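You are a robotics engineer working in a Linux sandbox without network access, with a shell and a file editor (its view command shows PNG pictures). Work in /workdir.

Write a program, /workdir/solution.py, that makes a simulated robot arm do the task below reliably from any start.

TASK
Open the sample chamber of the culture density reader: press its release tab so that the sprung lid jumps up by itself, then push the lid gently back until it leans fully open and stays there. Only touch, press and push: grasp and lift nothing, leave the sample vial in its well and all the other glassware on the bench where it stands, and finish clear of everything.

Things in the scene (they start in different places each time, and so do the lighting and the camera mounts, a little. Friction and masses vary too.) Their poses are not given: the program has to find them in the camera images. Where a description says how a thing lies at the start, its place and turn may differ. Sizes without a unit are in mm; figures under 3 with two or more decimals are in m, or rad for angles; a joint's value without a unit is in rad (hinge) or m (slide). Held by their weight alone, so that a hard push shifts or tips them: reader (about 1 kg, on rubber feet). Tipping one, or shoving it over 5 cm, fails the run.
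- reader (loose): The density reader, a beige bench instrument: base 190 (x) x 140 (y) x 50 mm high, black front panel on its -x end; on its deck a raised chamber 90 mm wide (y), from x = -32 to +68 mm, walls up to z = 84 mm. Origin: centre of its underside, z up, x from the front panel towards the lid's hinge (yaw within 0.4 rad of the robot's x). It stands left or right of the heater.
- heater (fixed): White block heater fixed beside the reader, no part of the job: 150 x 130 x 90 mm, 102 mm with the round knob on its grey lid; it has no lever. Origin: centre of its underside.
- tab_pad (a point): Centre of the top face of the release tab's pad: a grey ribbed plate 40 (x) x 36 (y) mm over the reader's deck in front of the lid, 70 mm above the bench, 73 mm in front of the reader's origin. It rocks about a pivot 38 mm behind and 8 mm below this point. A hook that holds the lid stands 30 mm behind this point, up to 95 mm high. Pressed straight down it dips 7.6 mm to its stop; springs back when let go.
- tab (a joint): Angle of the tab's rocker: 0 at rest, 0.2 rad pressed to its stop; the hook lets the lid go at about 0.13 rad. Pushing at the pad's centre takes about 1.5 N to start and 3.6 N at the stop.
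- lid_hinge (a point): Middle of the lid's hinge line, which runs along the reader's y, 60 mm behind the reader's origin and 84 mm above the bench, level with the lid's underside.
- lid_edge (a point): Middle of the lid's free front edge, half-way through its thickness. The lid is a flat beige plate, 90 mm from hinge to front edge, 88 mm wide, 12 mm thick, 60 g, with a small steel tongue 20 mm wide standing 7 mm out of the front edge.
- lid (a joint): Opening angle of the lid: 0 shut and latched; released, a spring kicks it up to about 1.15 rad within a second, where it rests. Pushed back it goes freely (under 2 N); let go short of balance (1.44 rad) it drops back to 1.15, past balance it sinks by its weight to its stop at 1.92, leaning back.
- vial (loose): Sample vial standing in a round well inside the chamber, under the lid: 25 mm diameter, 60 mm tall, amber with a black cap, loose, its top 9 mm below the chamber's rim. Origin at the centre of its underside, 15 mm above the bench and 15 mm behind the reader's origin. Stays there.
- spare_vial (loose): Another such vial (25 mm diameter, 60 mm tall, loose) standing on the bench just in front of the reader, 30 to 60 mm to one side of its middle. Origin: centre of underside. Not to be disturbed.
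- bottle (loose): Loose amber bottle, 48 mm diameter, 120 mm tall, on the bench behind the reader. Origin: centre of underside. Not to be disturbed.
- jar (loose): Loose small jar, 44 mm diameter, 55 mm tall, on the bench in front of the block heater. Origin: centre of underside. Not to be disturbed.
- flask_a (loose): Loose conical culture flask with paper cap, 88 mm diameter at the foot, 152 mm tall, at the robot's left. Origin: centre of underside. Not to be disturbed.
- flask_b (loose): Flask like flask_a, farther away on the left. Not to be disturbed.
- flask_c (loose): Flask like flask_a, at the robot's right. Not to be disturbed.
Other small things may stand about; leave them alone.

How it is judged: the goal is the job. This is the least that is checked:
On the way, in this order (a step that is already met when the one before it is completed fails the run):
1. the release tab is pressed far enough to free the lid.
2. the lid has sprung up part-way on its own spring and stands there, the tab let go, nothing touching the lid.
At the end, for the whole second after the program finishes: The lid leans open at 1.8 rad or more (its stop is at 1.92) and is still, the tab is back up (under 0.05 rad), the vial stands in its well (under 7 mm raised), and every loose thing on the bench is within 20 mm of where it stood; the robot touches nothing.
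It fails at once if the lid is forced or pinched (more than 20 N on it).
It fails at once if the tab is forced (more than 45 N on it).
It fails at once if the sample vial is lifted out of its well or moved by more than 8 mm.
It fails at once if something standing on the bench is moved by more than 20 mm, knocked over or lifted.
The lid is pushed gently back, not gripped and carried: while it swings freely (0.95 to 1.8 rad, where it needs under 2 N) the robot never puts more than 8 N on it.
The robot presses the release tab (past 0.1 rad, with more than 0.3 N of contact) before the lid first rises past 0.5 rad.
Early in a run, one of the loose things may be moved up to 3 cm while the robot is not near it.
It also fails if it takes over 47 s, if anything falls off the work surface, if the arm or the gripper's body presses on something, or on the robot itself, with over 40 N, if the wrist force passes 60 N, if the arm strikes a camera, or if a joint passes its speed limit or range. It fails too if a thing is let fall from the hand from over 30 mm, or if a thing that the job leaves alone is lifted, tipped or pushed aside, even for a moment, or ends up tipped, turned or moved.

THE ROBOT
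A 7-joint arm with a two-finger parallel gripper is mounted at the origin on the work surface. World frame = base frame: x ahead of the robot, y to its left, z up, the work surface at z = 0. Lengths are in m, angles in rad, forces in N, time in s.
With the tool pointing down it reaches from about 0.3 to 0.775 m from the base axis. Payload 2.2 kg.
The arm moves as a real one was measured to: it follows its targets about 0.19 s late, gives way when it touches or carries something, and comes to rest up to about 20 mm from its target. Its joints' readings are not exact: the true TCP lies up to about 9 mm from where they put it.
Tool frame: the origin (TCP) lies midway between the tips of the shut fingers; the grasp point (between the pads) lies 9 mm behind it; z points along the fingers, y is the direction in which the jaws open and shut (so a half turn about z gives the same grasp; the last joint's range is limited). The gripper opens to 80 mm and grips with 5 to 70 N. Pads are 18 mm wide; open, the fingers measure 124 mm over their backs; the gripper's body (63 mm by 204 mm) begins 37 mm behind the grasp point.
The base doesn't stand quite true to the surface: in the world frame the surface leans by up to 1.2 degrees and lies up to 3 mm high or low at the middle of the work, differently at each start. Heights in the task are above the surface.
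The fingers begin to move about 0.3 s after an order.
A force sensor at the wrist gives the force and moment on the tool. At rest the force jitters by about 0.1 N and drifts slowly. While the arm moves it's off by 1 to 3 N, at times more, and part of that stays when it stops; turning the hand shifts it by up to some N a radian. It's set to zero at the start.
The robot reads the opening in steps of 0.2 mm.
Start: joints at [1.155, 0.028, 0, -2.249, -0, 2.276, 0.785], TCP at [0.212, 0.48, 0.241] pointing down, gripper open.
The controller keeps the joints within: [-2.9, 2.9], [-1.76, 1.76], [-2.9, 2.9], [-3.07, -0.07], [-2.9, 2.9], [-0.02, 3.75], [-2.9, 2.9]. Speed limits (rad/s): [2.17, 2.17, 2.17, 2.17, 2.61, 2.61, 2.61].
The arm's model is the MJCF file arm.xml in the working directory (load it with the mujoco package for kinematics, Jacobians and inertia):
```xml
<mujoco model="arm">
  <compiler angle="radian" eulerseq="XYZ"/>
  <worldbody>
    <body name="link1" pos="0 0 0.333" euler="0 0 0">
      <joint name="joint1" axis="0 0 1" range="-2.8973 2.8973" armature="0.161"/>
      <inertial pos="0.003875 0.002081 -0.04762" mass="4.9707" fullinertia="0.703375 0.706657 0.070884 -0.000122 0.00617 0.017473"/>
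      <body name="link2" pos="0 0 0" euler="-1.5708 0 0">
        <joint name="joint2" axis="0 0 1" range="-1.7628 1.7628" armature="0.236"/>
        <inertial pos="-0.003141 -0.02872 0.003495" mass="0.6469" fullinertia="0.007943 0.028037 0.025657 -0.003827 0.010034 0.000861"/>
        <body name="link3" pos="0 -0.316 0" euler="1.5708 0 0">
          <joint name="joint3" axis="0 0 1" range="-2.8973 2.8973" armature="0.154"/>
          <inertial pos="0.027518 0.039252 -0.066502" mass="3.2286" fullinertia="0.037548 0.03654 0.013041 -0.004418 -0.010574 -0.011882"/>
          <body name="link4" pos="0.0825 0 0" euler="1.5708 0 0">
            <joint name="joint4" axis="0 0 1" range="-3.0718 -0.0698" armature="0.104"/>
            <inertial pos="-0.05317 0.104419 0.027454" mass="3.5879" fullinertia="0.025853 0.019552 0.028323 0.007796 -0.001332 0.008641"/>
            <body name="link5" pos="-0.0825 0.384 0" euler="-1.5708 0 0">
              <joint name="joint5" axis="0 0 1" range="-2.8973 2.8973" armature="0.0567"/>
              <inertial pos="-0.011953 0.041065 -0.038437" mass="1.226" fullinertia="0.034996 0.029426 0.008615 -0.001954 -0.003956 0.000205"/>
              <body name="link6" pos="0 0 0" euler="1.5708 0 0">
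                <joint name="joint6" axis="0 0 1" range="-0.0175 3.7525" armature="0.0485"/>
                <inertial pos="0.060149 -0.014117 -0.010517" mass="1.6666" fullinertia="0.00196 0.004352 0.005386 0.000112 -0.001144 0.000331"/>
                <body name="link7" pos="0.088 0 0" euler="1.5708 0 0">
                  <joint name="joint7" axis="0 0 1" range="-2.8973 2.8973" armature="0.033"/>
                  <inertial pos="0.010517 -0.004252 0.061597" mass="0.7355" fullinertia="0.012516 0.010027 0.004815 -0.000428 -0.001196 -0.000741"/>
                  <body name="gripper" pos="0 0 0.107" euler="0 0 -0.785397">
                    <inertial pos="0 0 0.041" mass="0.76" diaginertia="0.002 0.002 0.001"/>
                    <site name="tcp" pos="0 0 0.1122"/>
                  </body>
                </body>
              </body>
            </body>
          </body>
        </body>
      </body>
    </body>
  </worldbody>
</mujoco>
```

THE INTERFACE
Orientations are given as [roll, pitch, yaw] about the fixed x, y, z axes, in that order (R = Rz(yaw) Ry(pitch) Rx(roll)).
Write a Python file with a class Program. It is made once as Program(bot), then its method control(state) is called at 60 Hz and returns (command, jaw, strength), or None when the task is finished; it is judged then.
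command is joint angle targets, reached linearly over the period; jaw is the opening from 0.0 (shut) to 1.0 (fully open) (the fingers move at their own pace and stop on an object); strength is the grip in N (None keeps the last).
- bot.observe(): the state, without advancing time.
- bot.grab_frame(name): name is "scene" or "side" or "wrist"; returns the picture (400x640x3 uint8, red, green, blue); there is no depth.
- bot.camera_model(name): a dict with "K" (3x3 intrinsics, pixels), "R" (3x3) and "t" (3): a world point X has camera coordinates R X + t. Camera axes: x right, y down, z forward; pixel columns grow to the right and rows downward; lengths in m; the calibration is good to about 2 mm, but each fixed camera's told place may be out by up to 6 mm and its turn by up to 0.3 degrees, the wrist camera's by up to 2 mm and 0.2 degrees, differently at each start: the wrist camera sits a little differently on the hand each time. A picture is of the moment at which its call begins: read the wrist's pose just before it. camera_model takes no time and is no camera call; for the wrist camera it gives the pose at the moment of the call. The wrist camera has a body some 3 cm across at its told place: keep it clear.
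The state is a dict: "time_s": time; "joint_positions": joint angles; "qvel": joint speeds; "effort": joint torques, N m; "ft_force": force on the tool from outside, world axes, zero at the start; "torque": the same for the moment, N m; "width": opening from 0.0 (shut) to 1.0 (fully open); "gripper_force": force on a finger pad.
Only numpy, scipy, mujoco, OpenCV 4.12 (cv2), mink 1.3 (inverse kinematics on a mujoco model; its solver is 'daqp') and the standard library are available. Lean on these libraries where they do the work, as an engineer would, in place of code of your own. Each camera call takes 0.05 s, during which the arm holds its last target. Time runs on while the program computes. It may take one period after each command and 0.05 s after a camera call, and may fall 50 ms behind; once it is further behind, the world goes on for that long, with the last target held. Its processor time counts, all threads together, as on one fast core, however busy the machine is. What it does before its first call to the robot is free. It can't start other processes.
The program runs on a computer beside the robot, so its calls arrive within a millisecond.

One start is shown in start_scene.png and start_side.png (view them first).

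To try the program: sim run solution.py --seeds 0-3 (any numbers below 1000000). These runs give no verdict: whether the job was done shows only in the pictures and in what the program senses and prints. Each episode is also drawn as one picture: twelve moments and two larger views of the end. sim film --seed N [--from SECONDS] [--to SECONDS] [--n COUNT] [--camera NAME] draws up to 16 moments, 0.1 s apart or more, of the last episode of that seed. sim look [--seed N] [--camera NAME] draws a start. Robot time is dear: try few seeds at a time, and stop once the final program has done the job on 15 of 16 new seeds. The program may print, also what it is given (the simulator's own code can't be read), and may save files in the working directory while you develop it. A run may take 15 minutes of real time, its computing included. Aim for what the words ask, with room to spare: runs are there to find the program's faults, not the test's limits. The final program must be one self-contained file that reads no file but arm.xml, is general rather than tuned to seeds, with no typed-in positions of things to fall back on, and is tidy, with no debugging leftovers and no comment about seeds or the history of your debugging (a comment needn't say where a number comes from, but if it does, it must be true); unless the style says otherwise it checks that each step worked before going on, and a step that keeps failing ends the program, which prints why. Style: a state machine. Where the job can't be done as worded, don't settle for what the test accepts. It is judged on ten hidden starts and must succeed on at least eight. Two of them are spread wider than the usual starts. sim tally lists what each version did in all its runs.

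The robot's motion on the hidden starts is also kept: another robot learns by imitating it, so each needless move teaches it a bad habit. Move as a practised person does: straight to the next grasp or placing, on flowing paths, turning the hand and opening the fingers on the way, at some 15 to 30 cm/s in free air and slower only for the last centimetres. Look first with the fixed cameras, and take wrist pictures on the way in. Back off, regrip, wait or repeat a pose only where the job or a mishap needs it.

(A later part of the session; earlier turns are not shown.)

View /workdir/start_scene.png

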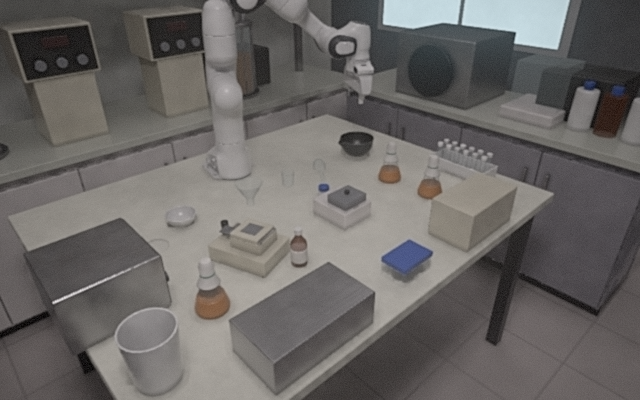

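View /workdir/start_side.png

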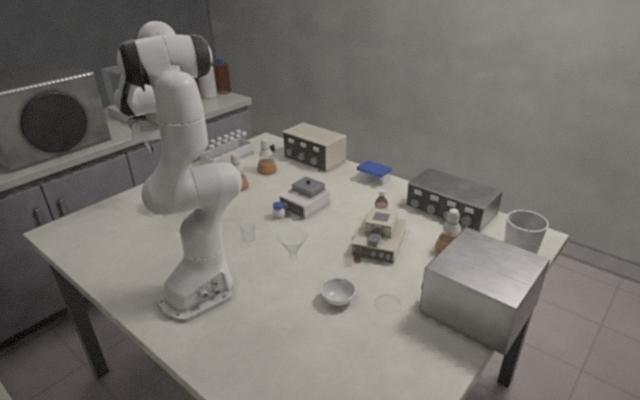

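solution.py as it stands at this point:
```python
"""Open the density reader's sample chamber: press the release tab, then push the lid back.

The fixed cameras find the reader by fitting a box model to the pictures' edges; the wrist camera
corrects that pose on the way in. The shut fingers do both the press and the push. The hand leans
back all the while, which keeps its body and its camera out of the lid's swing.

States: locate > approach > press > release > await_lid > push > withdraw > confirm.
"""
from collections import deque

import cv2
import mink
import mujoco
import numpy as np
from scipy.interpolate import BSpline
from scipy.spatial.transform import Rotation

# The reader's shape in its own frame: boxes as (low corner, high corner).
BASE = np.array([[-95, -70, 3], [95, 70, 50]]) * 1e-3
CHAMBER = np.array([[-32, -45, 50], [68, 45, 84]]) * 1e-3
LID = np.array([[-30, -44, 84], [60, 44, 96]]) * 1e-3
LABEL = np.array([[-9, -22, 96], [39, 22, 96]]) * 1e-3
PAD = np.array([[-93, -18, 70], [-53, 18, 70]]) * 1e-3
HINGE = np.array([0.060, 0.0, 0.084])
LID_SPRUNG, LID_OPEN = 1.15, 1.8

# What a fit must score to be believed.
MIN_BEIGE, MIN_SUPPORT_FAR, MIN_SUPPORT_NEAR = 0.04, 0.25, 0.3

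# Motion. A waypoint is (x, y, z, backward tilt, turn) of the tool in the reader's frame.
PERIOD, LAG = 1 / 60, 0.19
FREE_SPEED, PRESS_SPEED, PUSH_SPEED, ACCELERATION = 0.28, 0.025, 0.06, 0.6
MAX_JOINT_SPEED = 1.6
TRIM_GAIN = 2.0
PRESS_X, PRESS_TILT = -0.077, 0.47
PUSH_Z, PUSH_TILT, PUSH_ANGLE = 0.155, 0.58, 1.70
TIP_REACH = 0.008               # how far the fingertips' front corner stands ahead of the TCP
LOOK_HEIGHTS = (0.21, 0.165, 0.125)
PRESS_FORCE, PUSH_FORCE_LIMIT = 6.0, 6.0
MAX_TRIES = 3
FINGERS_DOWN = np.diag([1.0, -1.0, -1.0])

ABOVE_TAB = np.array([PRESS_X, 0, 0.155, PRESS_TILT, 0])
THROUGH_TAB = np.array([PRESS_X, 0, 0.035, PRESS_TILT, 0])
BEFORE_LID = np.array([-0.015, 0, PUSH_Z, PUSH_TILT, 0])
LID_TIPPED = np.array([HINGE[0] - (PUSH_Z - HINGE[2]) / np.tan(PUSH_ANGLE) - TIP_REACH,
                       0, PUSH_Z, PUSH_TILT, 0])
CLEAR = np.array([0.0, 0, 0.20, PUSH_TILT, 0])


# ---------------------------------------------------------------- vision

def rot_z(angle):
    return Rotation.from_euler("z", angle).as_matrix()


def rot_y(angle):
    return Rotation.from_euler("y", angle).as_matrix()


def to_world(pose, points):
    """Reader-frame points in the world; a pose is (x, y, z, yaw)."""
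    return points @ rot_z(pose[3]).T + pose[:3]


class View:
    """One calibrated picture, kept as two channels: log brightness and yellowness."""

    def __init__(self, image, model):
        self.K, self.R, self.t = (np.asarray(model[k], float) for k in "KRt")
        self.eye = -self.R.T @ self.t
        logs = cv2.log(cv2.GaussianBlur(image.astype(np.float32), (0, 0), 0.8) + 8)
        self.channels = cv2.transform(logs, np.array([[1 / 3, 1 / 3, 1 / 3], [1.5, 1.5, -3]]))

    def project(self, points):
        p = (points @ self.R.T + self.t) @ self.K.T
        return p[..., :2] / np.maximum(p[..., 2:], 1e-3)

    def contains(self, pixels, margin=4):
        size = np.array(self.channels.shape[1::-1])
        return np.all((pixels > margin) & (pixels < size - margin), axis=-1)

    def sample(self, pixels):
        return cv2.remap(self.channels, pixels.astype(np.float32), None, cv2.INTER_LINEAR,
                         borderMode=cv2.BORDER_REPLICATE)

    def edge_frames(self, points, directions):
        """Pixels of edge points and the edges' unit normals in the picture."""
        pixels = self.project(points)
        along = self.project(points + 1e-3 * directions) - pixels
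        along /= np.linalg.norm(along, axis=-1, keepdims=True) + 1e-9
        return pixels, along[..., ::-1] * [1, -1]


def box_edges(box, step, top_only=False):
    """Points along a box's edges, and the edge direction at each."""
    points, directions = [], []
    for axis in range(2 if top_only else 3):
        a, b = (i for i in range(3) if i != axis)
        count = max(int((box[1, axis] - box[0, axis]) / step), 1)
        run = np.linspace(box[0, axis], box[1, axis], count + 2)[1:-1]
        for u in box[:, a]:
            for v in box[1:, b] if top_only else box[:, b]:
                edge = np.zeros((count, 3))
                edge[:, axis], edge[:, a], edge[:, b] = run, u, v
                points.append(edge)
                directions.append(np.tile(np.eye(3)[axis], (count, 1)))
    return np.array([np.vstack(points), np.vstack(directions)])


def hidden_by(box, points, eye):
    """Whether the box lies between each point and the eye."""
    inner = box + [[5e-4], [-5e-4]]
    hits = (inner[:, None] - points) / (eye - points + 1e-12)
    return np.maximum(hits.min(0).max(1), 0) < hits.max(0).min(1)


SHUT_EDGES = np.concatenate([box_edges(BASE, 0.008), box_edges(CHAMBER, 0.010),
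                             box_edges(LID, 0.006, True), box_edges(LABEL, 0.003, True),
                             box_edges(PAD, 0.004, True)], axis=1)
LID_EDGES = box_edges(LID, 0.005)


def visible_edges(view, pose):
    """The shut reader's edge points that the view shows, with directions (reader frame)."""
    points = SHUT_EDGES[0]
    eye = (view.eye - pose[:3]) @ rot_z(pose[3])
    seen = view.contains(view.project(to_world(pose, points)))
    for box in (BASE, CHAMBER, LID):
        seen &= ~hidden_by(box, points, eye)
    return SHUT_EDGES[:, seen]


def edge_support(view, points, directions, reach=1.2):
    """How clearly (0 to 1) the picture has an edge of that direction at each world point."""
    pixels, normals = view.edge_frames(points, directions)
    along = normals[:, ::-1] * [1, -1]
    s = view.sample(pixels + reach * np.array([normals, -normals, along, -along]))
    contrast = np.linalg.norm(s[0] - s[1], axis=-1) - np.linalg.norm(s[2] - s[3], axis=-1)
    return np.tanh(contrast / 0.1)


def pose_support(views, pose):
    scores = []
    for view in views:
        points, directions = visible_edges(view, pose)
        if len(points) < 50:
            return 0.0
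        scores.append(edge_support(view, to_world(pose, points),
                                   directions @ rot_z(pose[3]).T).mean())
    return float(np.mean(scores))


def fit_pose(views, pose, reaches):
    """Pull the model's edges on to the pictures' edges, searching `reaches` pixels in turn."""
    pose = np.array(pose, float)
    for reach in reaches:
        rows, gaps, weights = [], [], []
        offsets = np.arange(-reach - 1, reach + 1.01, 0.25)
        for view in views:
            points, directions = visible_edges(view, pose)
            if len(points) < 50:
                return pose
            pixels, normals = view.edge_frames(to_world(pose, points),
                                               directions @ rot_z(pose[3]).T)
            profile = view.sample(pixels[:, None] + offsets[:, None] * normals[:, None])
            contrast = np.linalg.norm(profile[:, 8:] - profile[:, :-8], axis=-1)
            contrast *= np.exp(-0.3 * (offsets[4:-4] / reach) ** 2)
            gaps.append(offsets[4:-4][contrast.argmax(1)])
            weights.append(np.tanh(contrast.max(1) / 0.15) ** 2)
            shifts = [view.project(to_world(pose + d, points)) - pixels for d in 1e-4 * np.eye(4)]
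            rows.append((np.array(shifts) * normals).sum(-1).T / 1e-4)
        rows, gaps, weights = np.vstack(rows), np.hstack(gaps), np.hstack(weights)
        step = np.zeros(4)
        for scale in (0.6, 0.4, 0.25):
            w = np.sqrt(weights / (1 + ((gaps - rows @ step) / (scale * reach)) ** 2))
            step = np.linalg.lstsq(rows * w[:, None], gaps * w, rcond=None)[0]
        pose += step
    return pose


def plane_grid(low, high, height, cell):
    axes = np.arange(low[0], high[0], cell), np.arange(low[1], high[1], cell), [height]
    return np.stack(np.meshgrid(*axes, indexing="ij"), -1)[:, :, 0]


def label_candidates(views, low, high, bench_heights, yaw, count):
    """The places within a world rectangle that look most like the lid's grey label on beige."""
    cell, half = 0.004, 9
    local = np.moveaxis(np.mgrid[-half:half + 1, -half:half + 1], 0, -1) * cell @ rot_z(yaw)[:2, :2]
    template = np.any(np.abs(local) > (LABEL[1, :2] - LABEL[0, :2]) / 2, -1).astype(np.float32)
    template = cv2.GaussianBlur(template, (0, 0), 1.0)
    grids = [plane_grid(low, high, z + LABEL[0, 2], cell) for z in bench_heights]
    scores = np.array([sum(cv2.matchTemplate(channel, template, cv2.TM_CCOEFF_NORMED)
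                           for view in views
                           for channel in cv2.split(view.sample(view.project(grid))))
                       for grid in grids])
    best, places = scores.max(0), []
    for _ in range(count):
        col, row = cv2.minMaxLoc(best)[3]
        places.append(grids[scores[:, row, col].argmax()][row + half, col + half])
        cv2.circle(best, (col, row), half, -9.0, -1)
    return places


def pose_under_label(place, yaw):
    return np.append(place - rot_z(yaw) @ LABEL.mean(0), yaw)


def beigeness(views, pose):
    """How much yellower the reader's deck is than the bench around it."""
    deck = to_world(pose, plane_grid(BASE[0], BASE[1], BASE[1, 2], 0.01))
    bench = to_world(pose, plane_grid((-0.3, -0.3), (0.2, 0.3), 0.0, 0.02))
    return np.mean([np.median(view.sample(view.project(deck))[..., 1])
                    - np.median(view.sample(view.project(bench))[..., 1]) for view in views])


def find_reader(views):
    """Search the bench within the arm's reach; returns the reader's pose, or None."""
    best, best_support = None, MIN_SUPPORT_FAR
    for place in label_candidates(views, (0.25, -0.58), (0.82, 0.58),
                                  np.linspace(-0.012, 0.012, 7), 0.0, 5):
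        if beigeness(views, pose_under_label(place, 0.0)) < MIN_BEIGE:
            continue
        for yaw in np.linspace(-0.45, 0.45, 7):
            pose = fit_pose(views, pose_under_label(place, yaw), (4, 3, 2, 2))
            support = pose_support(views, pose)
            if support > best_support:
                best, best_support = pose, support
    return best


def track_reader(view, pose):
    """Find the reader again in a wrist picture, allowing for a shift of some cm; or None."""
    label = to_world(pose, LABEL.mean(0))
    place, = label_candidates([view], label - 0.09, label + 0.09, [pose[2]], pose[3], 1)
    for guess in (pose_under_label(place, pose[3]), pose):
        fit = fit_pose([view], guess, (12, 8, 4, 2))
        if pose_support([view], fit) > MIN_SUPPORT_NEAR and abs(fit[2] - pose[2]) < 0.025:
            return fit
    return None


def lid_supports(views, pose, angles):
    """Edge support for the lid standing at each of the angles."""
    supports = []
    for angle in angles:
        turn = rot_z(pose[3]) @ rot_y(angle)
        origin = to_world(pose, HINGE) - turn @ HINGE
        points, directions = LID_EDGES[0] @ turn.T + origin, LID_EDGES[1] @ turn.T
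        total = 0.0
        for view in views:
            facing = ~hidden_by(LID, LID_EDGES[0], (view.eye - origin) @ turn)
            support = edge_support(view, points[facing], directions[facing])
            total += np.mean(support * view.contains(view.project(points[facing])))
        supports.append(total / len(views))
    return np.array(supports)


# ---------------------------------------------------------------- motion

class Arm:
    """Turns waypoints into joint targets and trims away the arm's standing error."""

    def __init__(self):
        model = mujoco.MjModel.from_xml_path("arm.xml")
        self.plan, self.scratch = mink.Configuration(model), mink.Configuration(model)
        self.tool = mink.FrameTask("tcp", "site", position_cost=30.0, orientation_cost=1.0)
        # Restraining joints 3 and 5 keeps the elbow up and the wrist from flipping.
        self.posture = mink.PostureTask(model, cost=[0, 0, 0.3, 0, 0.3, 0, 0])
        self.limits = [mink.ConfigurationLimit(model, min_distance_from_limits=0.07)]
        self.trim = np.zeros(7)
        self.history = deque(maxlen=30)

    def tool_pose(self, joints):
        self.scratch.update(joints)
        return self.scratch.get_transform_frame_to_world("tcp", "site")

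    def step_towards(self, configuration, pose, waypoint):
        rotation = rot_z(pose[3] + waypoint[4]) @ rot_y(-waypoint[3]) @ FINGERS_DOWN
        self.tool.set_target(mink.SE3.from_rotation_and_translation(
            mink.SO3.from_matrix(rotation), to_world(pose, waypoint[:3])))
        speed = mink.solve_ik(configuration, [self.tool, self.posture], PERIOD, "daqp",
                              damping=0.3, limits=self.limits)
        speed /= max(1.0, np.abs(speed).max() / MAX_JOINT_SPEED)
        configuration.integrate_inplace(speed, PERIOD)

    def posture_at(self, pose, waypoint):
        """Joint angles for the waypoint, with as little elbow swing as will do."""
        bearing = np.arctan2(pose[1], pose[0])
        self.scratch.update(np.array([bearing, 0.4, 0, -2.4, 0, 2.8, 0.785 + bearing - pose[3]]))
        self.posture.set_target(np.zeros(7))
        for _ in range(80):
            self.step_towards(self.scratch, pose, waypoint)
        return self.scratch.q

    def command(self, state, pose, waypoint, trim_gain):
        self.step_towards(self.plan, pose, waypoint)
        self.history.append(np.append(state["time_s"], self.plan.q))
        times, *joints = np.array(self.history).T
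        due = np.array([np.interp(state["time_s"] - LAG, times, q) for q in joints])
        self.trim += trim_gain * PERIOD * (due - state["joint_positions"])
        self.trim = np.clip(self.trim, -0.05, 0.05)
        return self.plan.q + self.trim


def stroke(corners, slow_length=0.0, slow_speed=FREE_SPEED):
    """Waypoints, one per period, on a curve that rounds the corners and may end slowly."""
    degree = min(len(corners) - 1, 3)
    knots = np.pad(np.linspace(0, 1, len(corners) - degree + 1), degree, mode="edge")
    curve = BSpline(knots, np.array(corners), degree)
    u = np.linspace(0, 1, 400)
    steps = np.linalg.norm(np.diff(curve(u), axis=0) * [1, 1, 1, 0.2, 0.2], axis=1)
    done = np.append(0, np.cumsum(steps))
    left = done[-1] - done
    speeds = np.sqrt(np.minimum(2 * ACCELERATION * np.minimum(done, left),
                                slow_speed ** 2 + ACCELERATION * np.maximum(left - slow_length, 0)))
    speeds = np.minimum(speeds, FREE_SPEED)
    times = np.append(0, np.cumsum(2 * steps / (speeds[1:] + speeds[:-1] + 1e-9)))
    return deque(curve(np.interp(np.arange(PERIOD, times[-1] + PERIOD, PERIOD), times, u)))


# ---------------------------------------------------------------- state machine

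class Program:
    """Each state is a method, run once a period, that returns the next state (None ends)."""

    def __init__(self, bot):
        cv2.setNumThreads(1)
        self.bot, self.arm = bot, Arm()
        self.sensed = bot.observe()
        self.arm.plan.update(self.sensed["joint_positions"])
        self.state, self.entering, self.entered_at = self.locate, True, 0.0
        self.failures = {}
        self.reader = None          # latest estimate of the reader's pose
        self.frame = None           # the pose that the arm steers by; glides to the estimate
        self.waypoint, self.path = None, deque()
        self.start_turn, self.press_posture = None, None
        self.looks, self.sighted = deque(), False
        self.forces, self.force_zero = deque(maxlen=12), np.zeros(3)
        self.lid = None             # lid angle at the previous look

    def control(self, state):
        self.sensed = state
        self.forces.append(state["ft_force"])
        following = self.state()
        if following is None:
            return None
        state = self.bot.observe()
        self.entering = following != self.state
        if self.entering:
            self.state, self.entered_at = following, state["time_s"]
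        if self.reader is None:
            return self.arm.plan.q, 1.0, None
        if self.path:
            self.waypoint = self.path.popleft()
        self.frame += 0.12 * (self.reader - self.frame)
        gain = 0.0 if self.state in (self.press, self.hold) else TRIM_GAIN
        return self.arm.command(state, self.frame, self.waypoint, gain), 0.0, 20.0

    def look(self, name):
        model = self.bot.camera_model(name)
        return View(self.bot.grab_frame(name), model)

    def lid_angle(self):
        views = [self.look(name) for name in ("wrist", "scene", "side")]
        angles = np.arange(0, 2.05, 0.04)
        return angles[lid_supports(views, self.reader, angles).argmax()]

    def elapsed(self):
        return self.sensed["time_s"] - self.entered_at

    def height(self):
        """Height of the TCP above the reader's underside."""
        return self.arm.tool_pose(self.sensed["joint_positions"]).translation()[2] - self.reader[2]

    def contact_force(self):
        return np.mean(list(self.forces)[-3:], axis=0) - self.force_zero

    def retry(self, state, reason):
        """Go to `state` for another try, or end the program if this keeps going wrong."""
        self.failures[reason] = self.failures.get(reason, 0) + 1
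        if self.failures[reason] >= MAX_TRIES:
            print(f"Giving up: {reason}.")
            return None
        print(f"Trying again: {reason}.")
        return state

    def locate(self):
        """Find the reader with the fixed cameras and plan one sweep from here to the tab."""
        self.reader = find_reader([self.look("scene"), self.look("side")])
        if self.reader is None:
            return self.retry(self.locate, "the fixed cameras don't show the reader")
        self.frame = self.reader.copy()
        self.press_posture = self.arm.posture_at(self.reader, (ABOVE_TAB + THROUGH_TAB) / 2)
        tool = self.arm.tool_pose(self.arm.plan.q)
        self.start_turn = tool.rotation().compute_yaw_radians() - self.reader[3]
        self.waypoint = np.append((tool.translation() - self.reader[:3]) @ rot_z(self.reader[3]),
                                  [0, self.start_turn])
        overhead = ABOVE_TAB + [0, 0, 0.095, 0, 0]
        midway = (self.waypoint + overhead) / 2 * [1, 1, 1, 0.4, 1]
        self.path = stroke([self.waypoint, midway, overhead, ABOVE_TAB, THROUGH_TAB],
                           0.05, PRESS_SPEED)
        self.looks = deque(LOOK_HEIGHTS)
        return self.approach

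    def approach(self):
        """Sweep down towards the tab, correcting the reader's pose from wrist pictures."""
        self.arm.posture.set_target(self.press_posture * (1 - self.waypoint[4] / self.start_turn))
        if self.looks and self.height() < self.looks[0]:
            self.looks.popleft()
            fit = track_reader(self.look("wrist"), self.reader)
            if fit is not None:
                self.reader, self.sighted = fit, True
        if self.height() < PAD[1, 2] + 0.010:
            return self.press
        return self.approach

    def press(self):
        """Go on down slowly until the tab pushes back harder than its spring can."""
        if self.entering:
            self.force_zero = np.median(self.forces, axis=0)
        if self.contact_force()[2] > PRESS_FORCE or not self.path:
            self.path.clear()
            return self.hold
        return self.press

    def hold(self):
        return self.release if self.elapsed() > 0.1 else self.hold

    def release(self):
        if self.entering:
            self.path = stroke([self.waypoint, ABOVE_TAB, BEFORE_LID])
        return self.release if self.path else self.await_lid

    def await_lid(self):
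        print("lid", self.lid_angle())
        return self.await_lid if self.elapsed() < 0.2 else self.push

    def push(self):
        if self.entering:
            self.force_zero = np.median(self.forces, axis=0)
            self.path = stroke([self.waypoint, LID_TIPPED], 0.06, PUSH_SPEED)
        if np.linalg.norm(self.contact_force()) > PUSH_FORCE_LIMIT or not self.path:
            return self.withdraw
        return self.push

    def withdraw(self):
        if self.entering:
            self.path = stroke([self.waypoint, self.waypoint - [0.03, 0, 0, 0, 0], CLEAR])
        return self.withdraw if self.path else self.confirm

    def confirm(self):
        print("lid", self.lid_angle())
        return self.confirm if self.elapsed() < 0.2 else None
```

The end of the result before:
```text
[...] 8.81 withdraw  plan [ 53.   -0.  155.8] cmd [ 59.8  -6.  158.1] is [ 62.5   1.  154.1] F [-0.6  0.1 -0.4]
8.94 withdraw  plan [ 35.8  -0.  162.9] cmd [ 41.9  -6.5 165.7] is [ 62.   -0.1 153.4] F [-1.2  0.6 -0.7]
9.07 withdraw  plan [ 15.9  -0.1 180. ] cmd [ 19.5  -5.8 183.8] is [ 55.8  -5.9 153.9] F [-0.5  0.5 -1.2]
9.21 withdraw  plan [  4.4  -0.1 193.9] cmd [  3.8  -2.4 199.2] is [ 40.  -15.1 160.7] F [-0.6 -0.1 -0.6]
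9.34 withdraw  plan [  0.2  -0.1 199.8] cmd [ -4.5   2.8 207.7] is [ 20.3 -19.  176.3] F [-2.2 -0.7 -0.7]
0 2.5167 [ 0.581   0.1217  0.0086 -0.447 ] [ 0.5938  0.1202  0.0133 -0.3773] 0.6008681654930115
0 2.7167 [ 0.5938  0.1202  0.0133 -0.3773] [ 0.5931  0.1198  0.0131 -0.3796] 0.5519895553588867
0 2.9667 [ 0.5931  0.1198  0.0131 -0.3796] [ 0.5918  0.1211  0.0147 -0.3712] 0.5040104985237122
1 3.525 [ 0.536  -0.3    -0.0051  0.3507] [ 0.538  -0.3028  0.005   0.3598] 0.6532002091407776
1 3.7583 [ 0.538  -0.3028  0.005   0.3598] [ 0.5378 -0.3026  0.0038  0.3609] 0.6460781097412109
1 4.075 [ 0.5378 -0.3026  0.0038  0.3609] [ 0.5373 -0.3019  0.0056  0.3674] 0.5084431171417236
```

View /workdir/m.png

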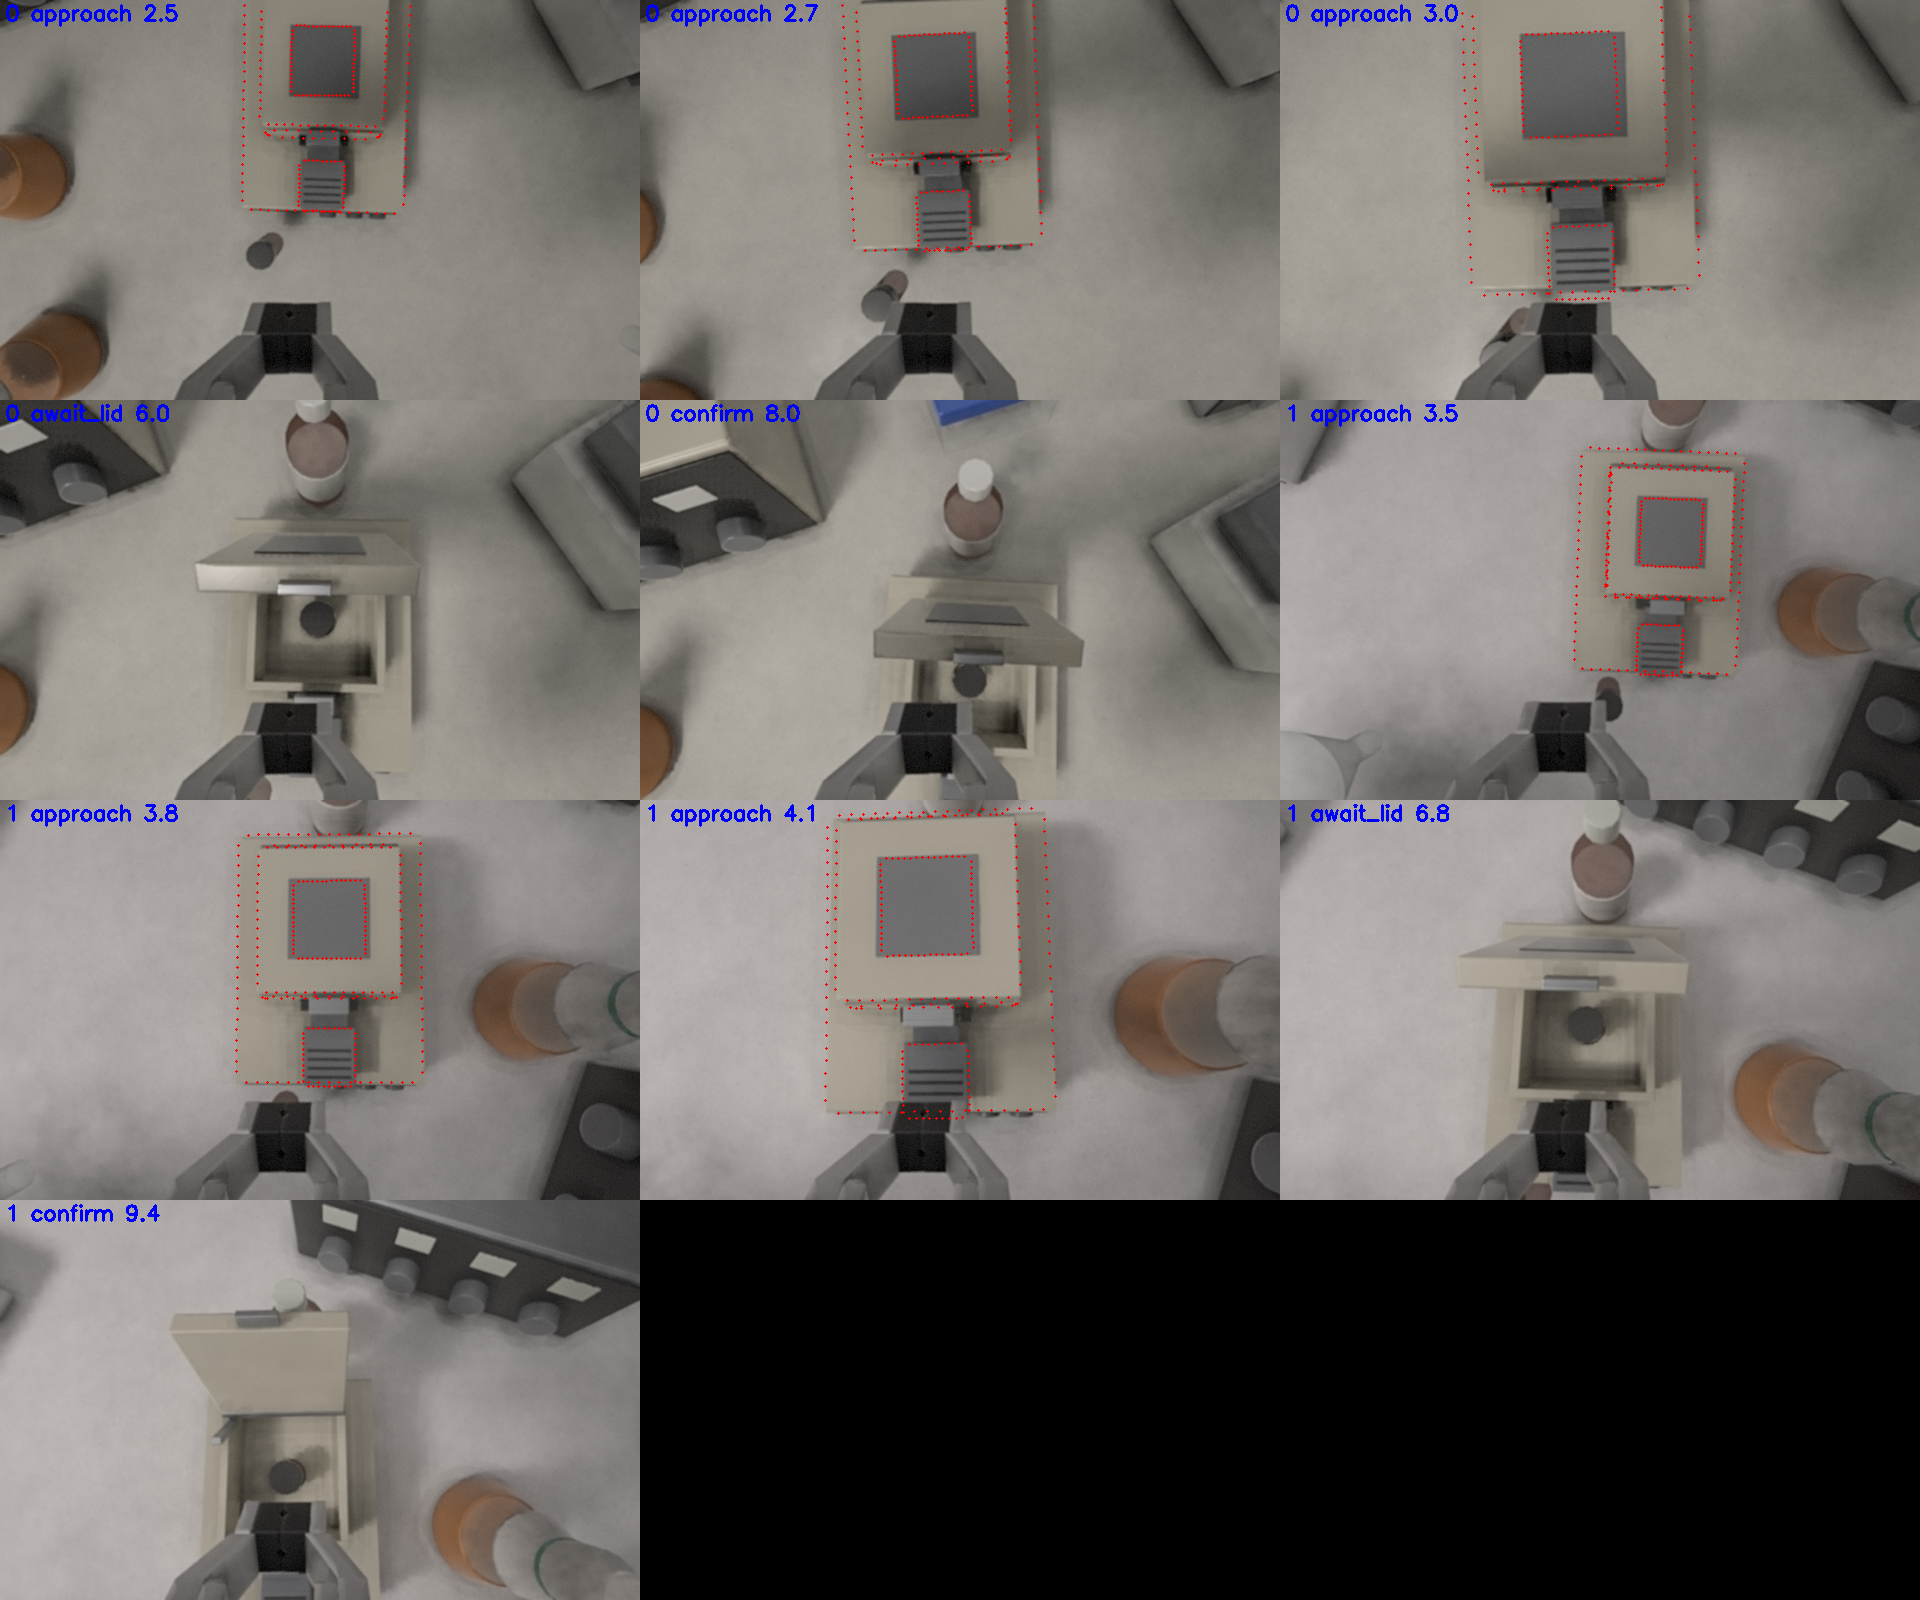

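```bash
cd /workdir; cat > t5.py <<'E'
import solution as S
from solution import *
import pickle
np.set_printoptions(precision=4,suppress=True,linewidth=200)
S.SHUT_EDGES=np.concatenate([box_edges(BASE,.006,True),box_edges(LID,.004,True),box_edges(PAD,.004,True)],1)
out=[];X=[[] for _ in range(7)]
for s in (0,1):
    log,pics=pickle.load(open(f'data/r{s}.pkl','rb'))
    V=[View(im,m) for t,n,c,im,m,r in pics if n=='approach'];I=[im for t,n,c,im,m,r in pics if n=='approach']
    print('joint',fit_pose(V,log[-1][-1],(4,3,2,2)))
    for v,im in zip(V,I):
        f=fit_pose([v],log[-1][-1],(6,4,3,2));print(f)
        g=to_world(f,plane_grid((-.05,-.06),(.08,.06),.096,.00025));px=v.project(g).astype('f4')
        a=cv2.remap(im,px,None,cv2.INTER_CUBIC);out.append(a[::-1,::-1,::-1])
        c=v.sample(px)[...,1];gx=np.gradient(c[:,200:280].mean(1));gy=np.gradient(c[220:300].mean(0))
        print('  label x',-50+.25*(120+gx[120:220].argmin()),-50+.25*(300+gx[300:400].argmax()),'y',-60+.25*(100+gy[100:200].argmin()),-60+.25*(280+gy[280:380].argmax()))
cv2.imwrite('m.png',np.vstack([np.hstack(out[:3]),np.hstack(out[3:])]))
for s in (0,1):
  log,_=pickle.load(open(f'data/r{s}.pkl','rb'))
  t=np.array([l[1]['time_s'] for l in log]);q=np.array([l[1]['joint_positions'] for l in log]);v=np.array([l[1]['qvel'] for l in log]);c=np.array([l[2]+l[3] for l in log])
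  from scipy.ndimage import gaussian_filter1d as G
  acc=np.gradient(G(v,2,axis=0),t,axis=0)
  for j in range(7):
    best=[]
    for d in np.arange(0,.15,.01):
        e=np.interp(t-d,t[1:],c[:-1,j])-q[:,j];A=np.c_[v[:,j],np.tanh(v[:,j]/.02),acc[:,j],np.ones(len(t))]
        k=np.abs(v[:,j])>.01;x=np.linalg.lstsq(A[k],e[k],rcond=None)[0];best.append((np.std((A@x-e)[k]),d,x))
    print(s,j,*min(best,key=lambda b:b[0]))
E
python t5.py
```

View /workdir/m.png

```text
joint [ 0.5922  0.1196  0.0081 -0.3877]
[ 0.593   0.119   0.006  -0.3899]
  label x -6.75 42.5 y -24.25 25.0
[ 0.5926  0.1195  0.0087 -0.3879]
  label x -8.25 41.0 y -24.25 24.5
[ 0.5917  0.1197  0.0084 -0.3872]
  label x -8.5 41.25 y -24.75 25.0
joint [ 0.5377 -0.3026  0.004   0.3596]
[ 0.5379 -0.3027  0.0049  0.361 ]
  label x -8.25 39.5 y -24.25 24.0
[ 0.5376 -0.3026  0.0039  0.362 ]
  label x -8.5 40.0 y -24.5 24.0
[ 0.5375 -0.3021  0.0031  0.362 ]
  label x -8.5 40.5 y -24.5 24.75
0 0 0.006485758244763178 0.09 [0.1047 0.0108 0.006  0.0043]
0 1 0.008487960037106676 0.07 [ 0.152   0.0259  0.0163 -0.0149]
0 2 0.008745793763144931 0.14 [ 0.0394  0.011  -0.0071  0.0061]
0 3 0.013281918577297526 0.06 [ 0.1764  0.0197  0.0099 -0.0081]
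0 4 0.003021625654013539 0.07 [0.0945 0.0237 0.0034 0.0061]
0 5 0.004280521149055793 0.07 [ 0.0981  0.0326  0.0071 -0.0086]
0 6 0.005575314602386538 0.08 [ 0.1217  0.0223 -0.0009 -0.001 ]
1 0 0.0036201794302774563 0.09 [ 0.0987  0.0155  0.0024 -0.0003]
1 1 0.0072235612843616894 0.1 [ 0.1491  0.0194  0.0135 -0.0134]
1 2 0.006419781953055952 0.14 [ 0.052   0.0162 -0.      0.0037]
1 3 0.010323949861767 0.06 [ 0.1839  0.0184  0.0148 -0.0073]
1 4 0.0034444116634995744 0.11 [0.0507 0.0223 0.0008 0.0038]
1 5 0.005963172102253155 0.08 [ 0.0877  0.0272  0.0048 -0.0088]
1 6 0.004227731544945935 0.11 [0.082  0.0219 0.001  0.0097]
```

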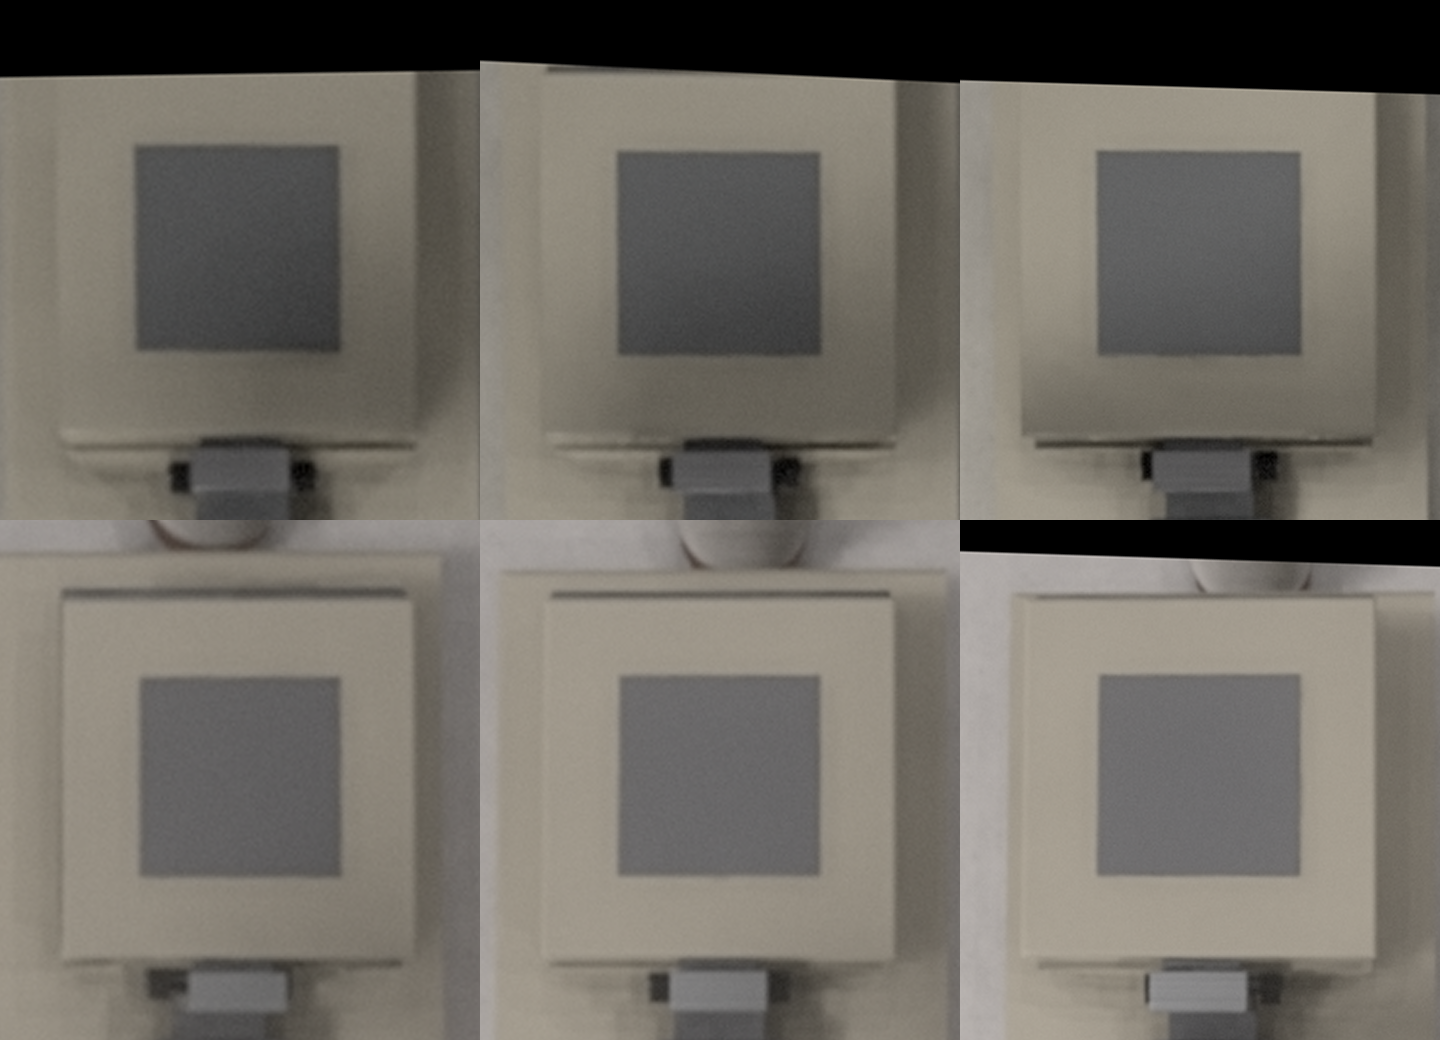

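```bash
cd /workdir; python - <<'E'
s=open('solution.py').read()
def R(a,b):
    global s
    assert s.count(a)==1,a
    s=s.replace(a,b)
def B(a,b,new):
    global s
    i=s.index(a);j=s.index(b,i) if b else len(s);s=s[:i]+new+s[j:]
R("[[-9, -22, 96], [39, 22, 96]]","[[-9.5, -25, 96.5], [40.5, 25, 96.5]]")
R("PAD = np","TONGUE = np.array([[-37, -10, 84], [-30, 10, 88]]) * 1e-3\nPAD = np")
R("locate > approach > press > release > await_lid > push > withdraw > confirm.","locate > approach > press > release > await_lid > push > withdraw > confirm.\nA step that fails its check is tried again; the third failure ends the program with the reason.")
R("MIN_BEIGE, MIN_SUPPORT_FAR, MIN_SUPPORT_NEAR = 0.04, 0.25, 0.3","MIN_BEIGE, MIN_SUPPORT_FAR, MIN_SUPPORT_NEAR, MIN_SUPPORT_LID = 0.04, 0.25, 0.4, 0.3\nFINGER_ROW = 300                # the fingers fill the wrist picture from this row down")
R("def __init__(self, image, model):\n","def __init__(self, image, model):\n")
B("def box_edges","def hidden_by",'''def box_segments(box, top_only=False):
    """A box's edges, each as its two end points."""
    corners = np.array(list(product(box[:, 0], box[:, 1], box[1:, 2] if top_only else box[:, 2])))
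    return np.array([(a, b) for a, b in combinations(corners, 2) if np.count_nonzero(a - b) == 1])


def box_edges(box, step, top_only=False):
    """Points along a box's edges, and the edge direction at each."""
    points, directions = [], []
    for a, b in box_segments(box, top_only):
        length = np.linalg.norm(b - a)
        points.append(np.linspace(a, b, int(length / step) + 2)[1:-1])
        directions.append(np.broadcast_to((b - a) / length, points[-1].shape))
    return np.array([np.vstack(points), np.vstack(directions)])


''')
R("from collections import deque\n","from collections import deque\nfrom itertools import combinations, product\n")
R("LID_EDGES = box_edges(LID, 0.005)","LID_SEGMENTS = np.vstack([box_segments(LID), box_segments(LABEL, True), box_segments(TONGUE)])")
B("def lid_supports","\n\n# -----",'''def lid_supports(view, pose, angles):
    supports = []
    points = np.linspace(LID_SEGMENTS[:, 0], LID_SEGMENTS[:, 1], 12, axis=1)[:, 1:-1]
    directions = LID_SEGMENTS[:, 1:] - LID_SEGMENTS[:, :1]
    offsets = np.arange(-5.0, 5.1)
    hinge = to_world(pose, HINGE)
    for turn in rot_z(pose[3]) @ rot_y(angles[:, None]):
        origin = hinge - turn @ HINGE
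        facing = ~hidden_by(LID, points[:, 5], (view.eye - origin) @ turn)
        pixels, normals = view.edge_frames(points[facing] @ turn.T + origin,
                                           directions[facing] @ turn.T)
        across = pixels + offsets[:, None, None, None] * normals
        profile = view.sample(across.reshape(len(offsets), -1, 2)).reshape(across.shape)
        steps = (profile[2:] - profile[:-2]) * view.contains(pixels)[..., None]
        contrast = np.median(np.linalg.norm(steps, axis=-1), axis=-1)
        clarity = (np.tanh(contrast / 0.06) * (1 - 0.02 * offsets[1:-1, None] ** 2)).max(0)
        weights = np.sqrt(np.linalg.norm(pixels[:, -1] - pixels[:, 0], axis=-1))
        supports.append(np.average(clarity, weights=weights))
    return np.array(supports)
''')
open('solution.py','w').write(s)
E
cat > t6.py <<'E'
from solution import *
import pickle,sys,time
np.set_printoptions(precision=4,suppress=True,linewidth=200)
A=np.arange(0,2.1,.02)
for s in sys.argv[1:]:
    log,pics=pickle.load(open(f'data/r{s}.pkl','rb'))
    for t,n,c,im,m,r in pics:
        if c!='wrist':continue
        v=View(im[:300],m)
        if n=='approach':p=track_reader(v,r);print('   ',p,pose_support([v],p))
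        t0=time.process_time();S=lid_supports(v,p,A);k=S.argmax();o=np.where(abs(A-A[k])>.2,S,0)
        print(s,n,'%.2f angle %.2f %.2f  next %.2f %.2f  cpu %.3f'%(t,A[k],S[k],A[o.argmax()],o.max(),time.process_time()-t0))
E
python t6.py 0 1
```

```text
    [ 0.5936  0.1191  0.0096 -0.3876] 0.7134912014007568
0 approach 2.52 angle 0.02 0.81  next 0.24 0.45  cpu 0.024
    [ 0.5929  0.1193  0.0099 -0.3872] 0.6913184523582458
0 approach 2.72 angle 0.02 0.79  next 0.24 0.45  cpu 0.024
    [ 0.5923  0.1195  0.0091 -0.3855] 0.7352197766304016
0 approach 2.97 angle 0.04 0.77  next 0.26 0.35  cpu 0.023
0 await_lid 5.97 angle 1.12 0.87  next 0.44 0.64  cpu 0.024
0 await_lid 6.13 angle 1.12 0.90  next 1.34 0.57  cpu 0.025
0 await_lid 6.30 angle 1.12 0.90  next 1.34 0.61  cpu 0.024
0 confirm 7.95 angle 1.28 0.84  next 1.54 0.57  cpu 0.023
0 confirm 8.12 angle 1.22 0.89  next 1.44 0.60  cpu 0.022
0 confirm 8.28 angle 1.18 0.88  next 1.38 0.68  cpu 0.023
    [ 0.5381 -0.3029  0.0042  0.3599] 0.7480924725532532
1 approach 3.52 angle 0.00 0.94  next 0.22 0.73  cpu 0.024
    [ 0.5379 -0.3025  0.0034  0.3616] 0.7625420689582825
1 approach 3.76 angle 0.04 0.89  next 1.00 0.59  cpu 0.022
    [ 0.5377 -0.302   0.0033  0.3602] 0.7403496503829956
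1 approach 4.08 angle 0.04 0.85  next 0.90 0.39  cpu 0.024
1 await_lid 6.81 angle 1.14 0.87  next 0.58 0.57  cpu 0.024
1 await_lid 6.97 angle 1.14 0.90  next 1.46 0.51  cpu 0.024
1 await_lid 7.14 angle 1.14 0.90  next 1.46 0.52  cpu 0.023
1 confirm 9.41 angle 1.96 0.92  next 1.46 0.58  cpu 0.024
1 confirm 9.57 angle 1.96 0.91  next 1.42 0.60  cpu 0.024
1 confirm 9.74 angle 1.96 0.90  next 1.42 0.58  cpu 0.024
```

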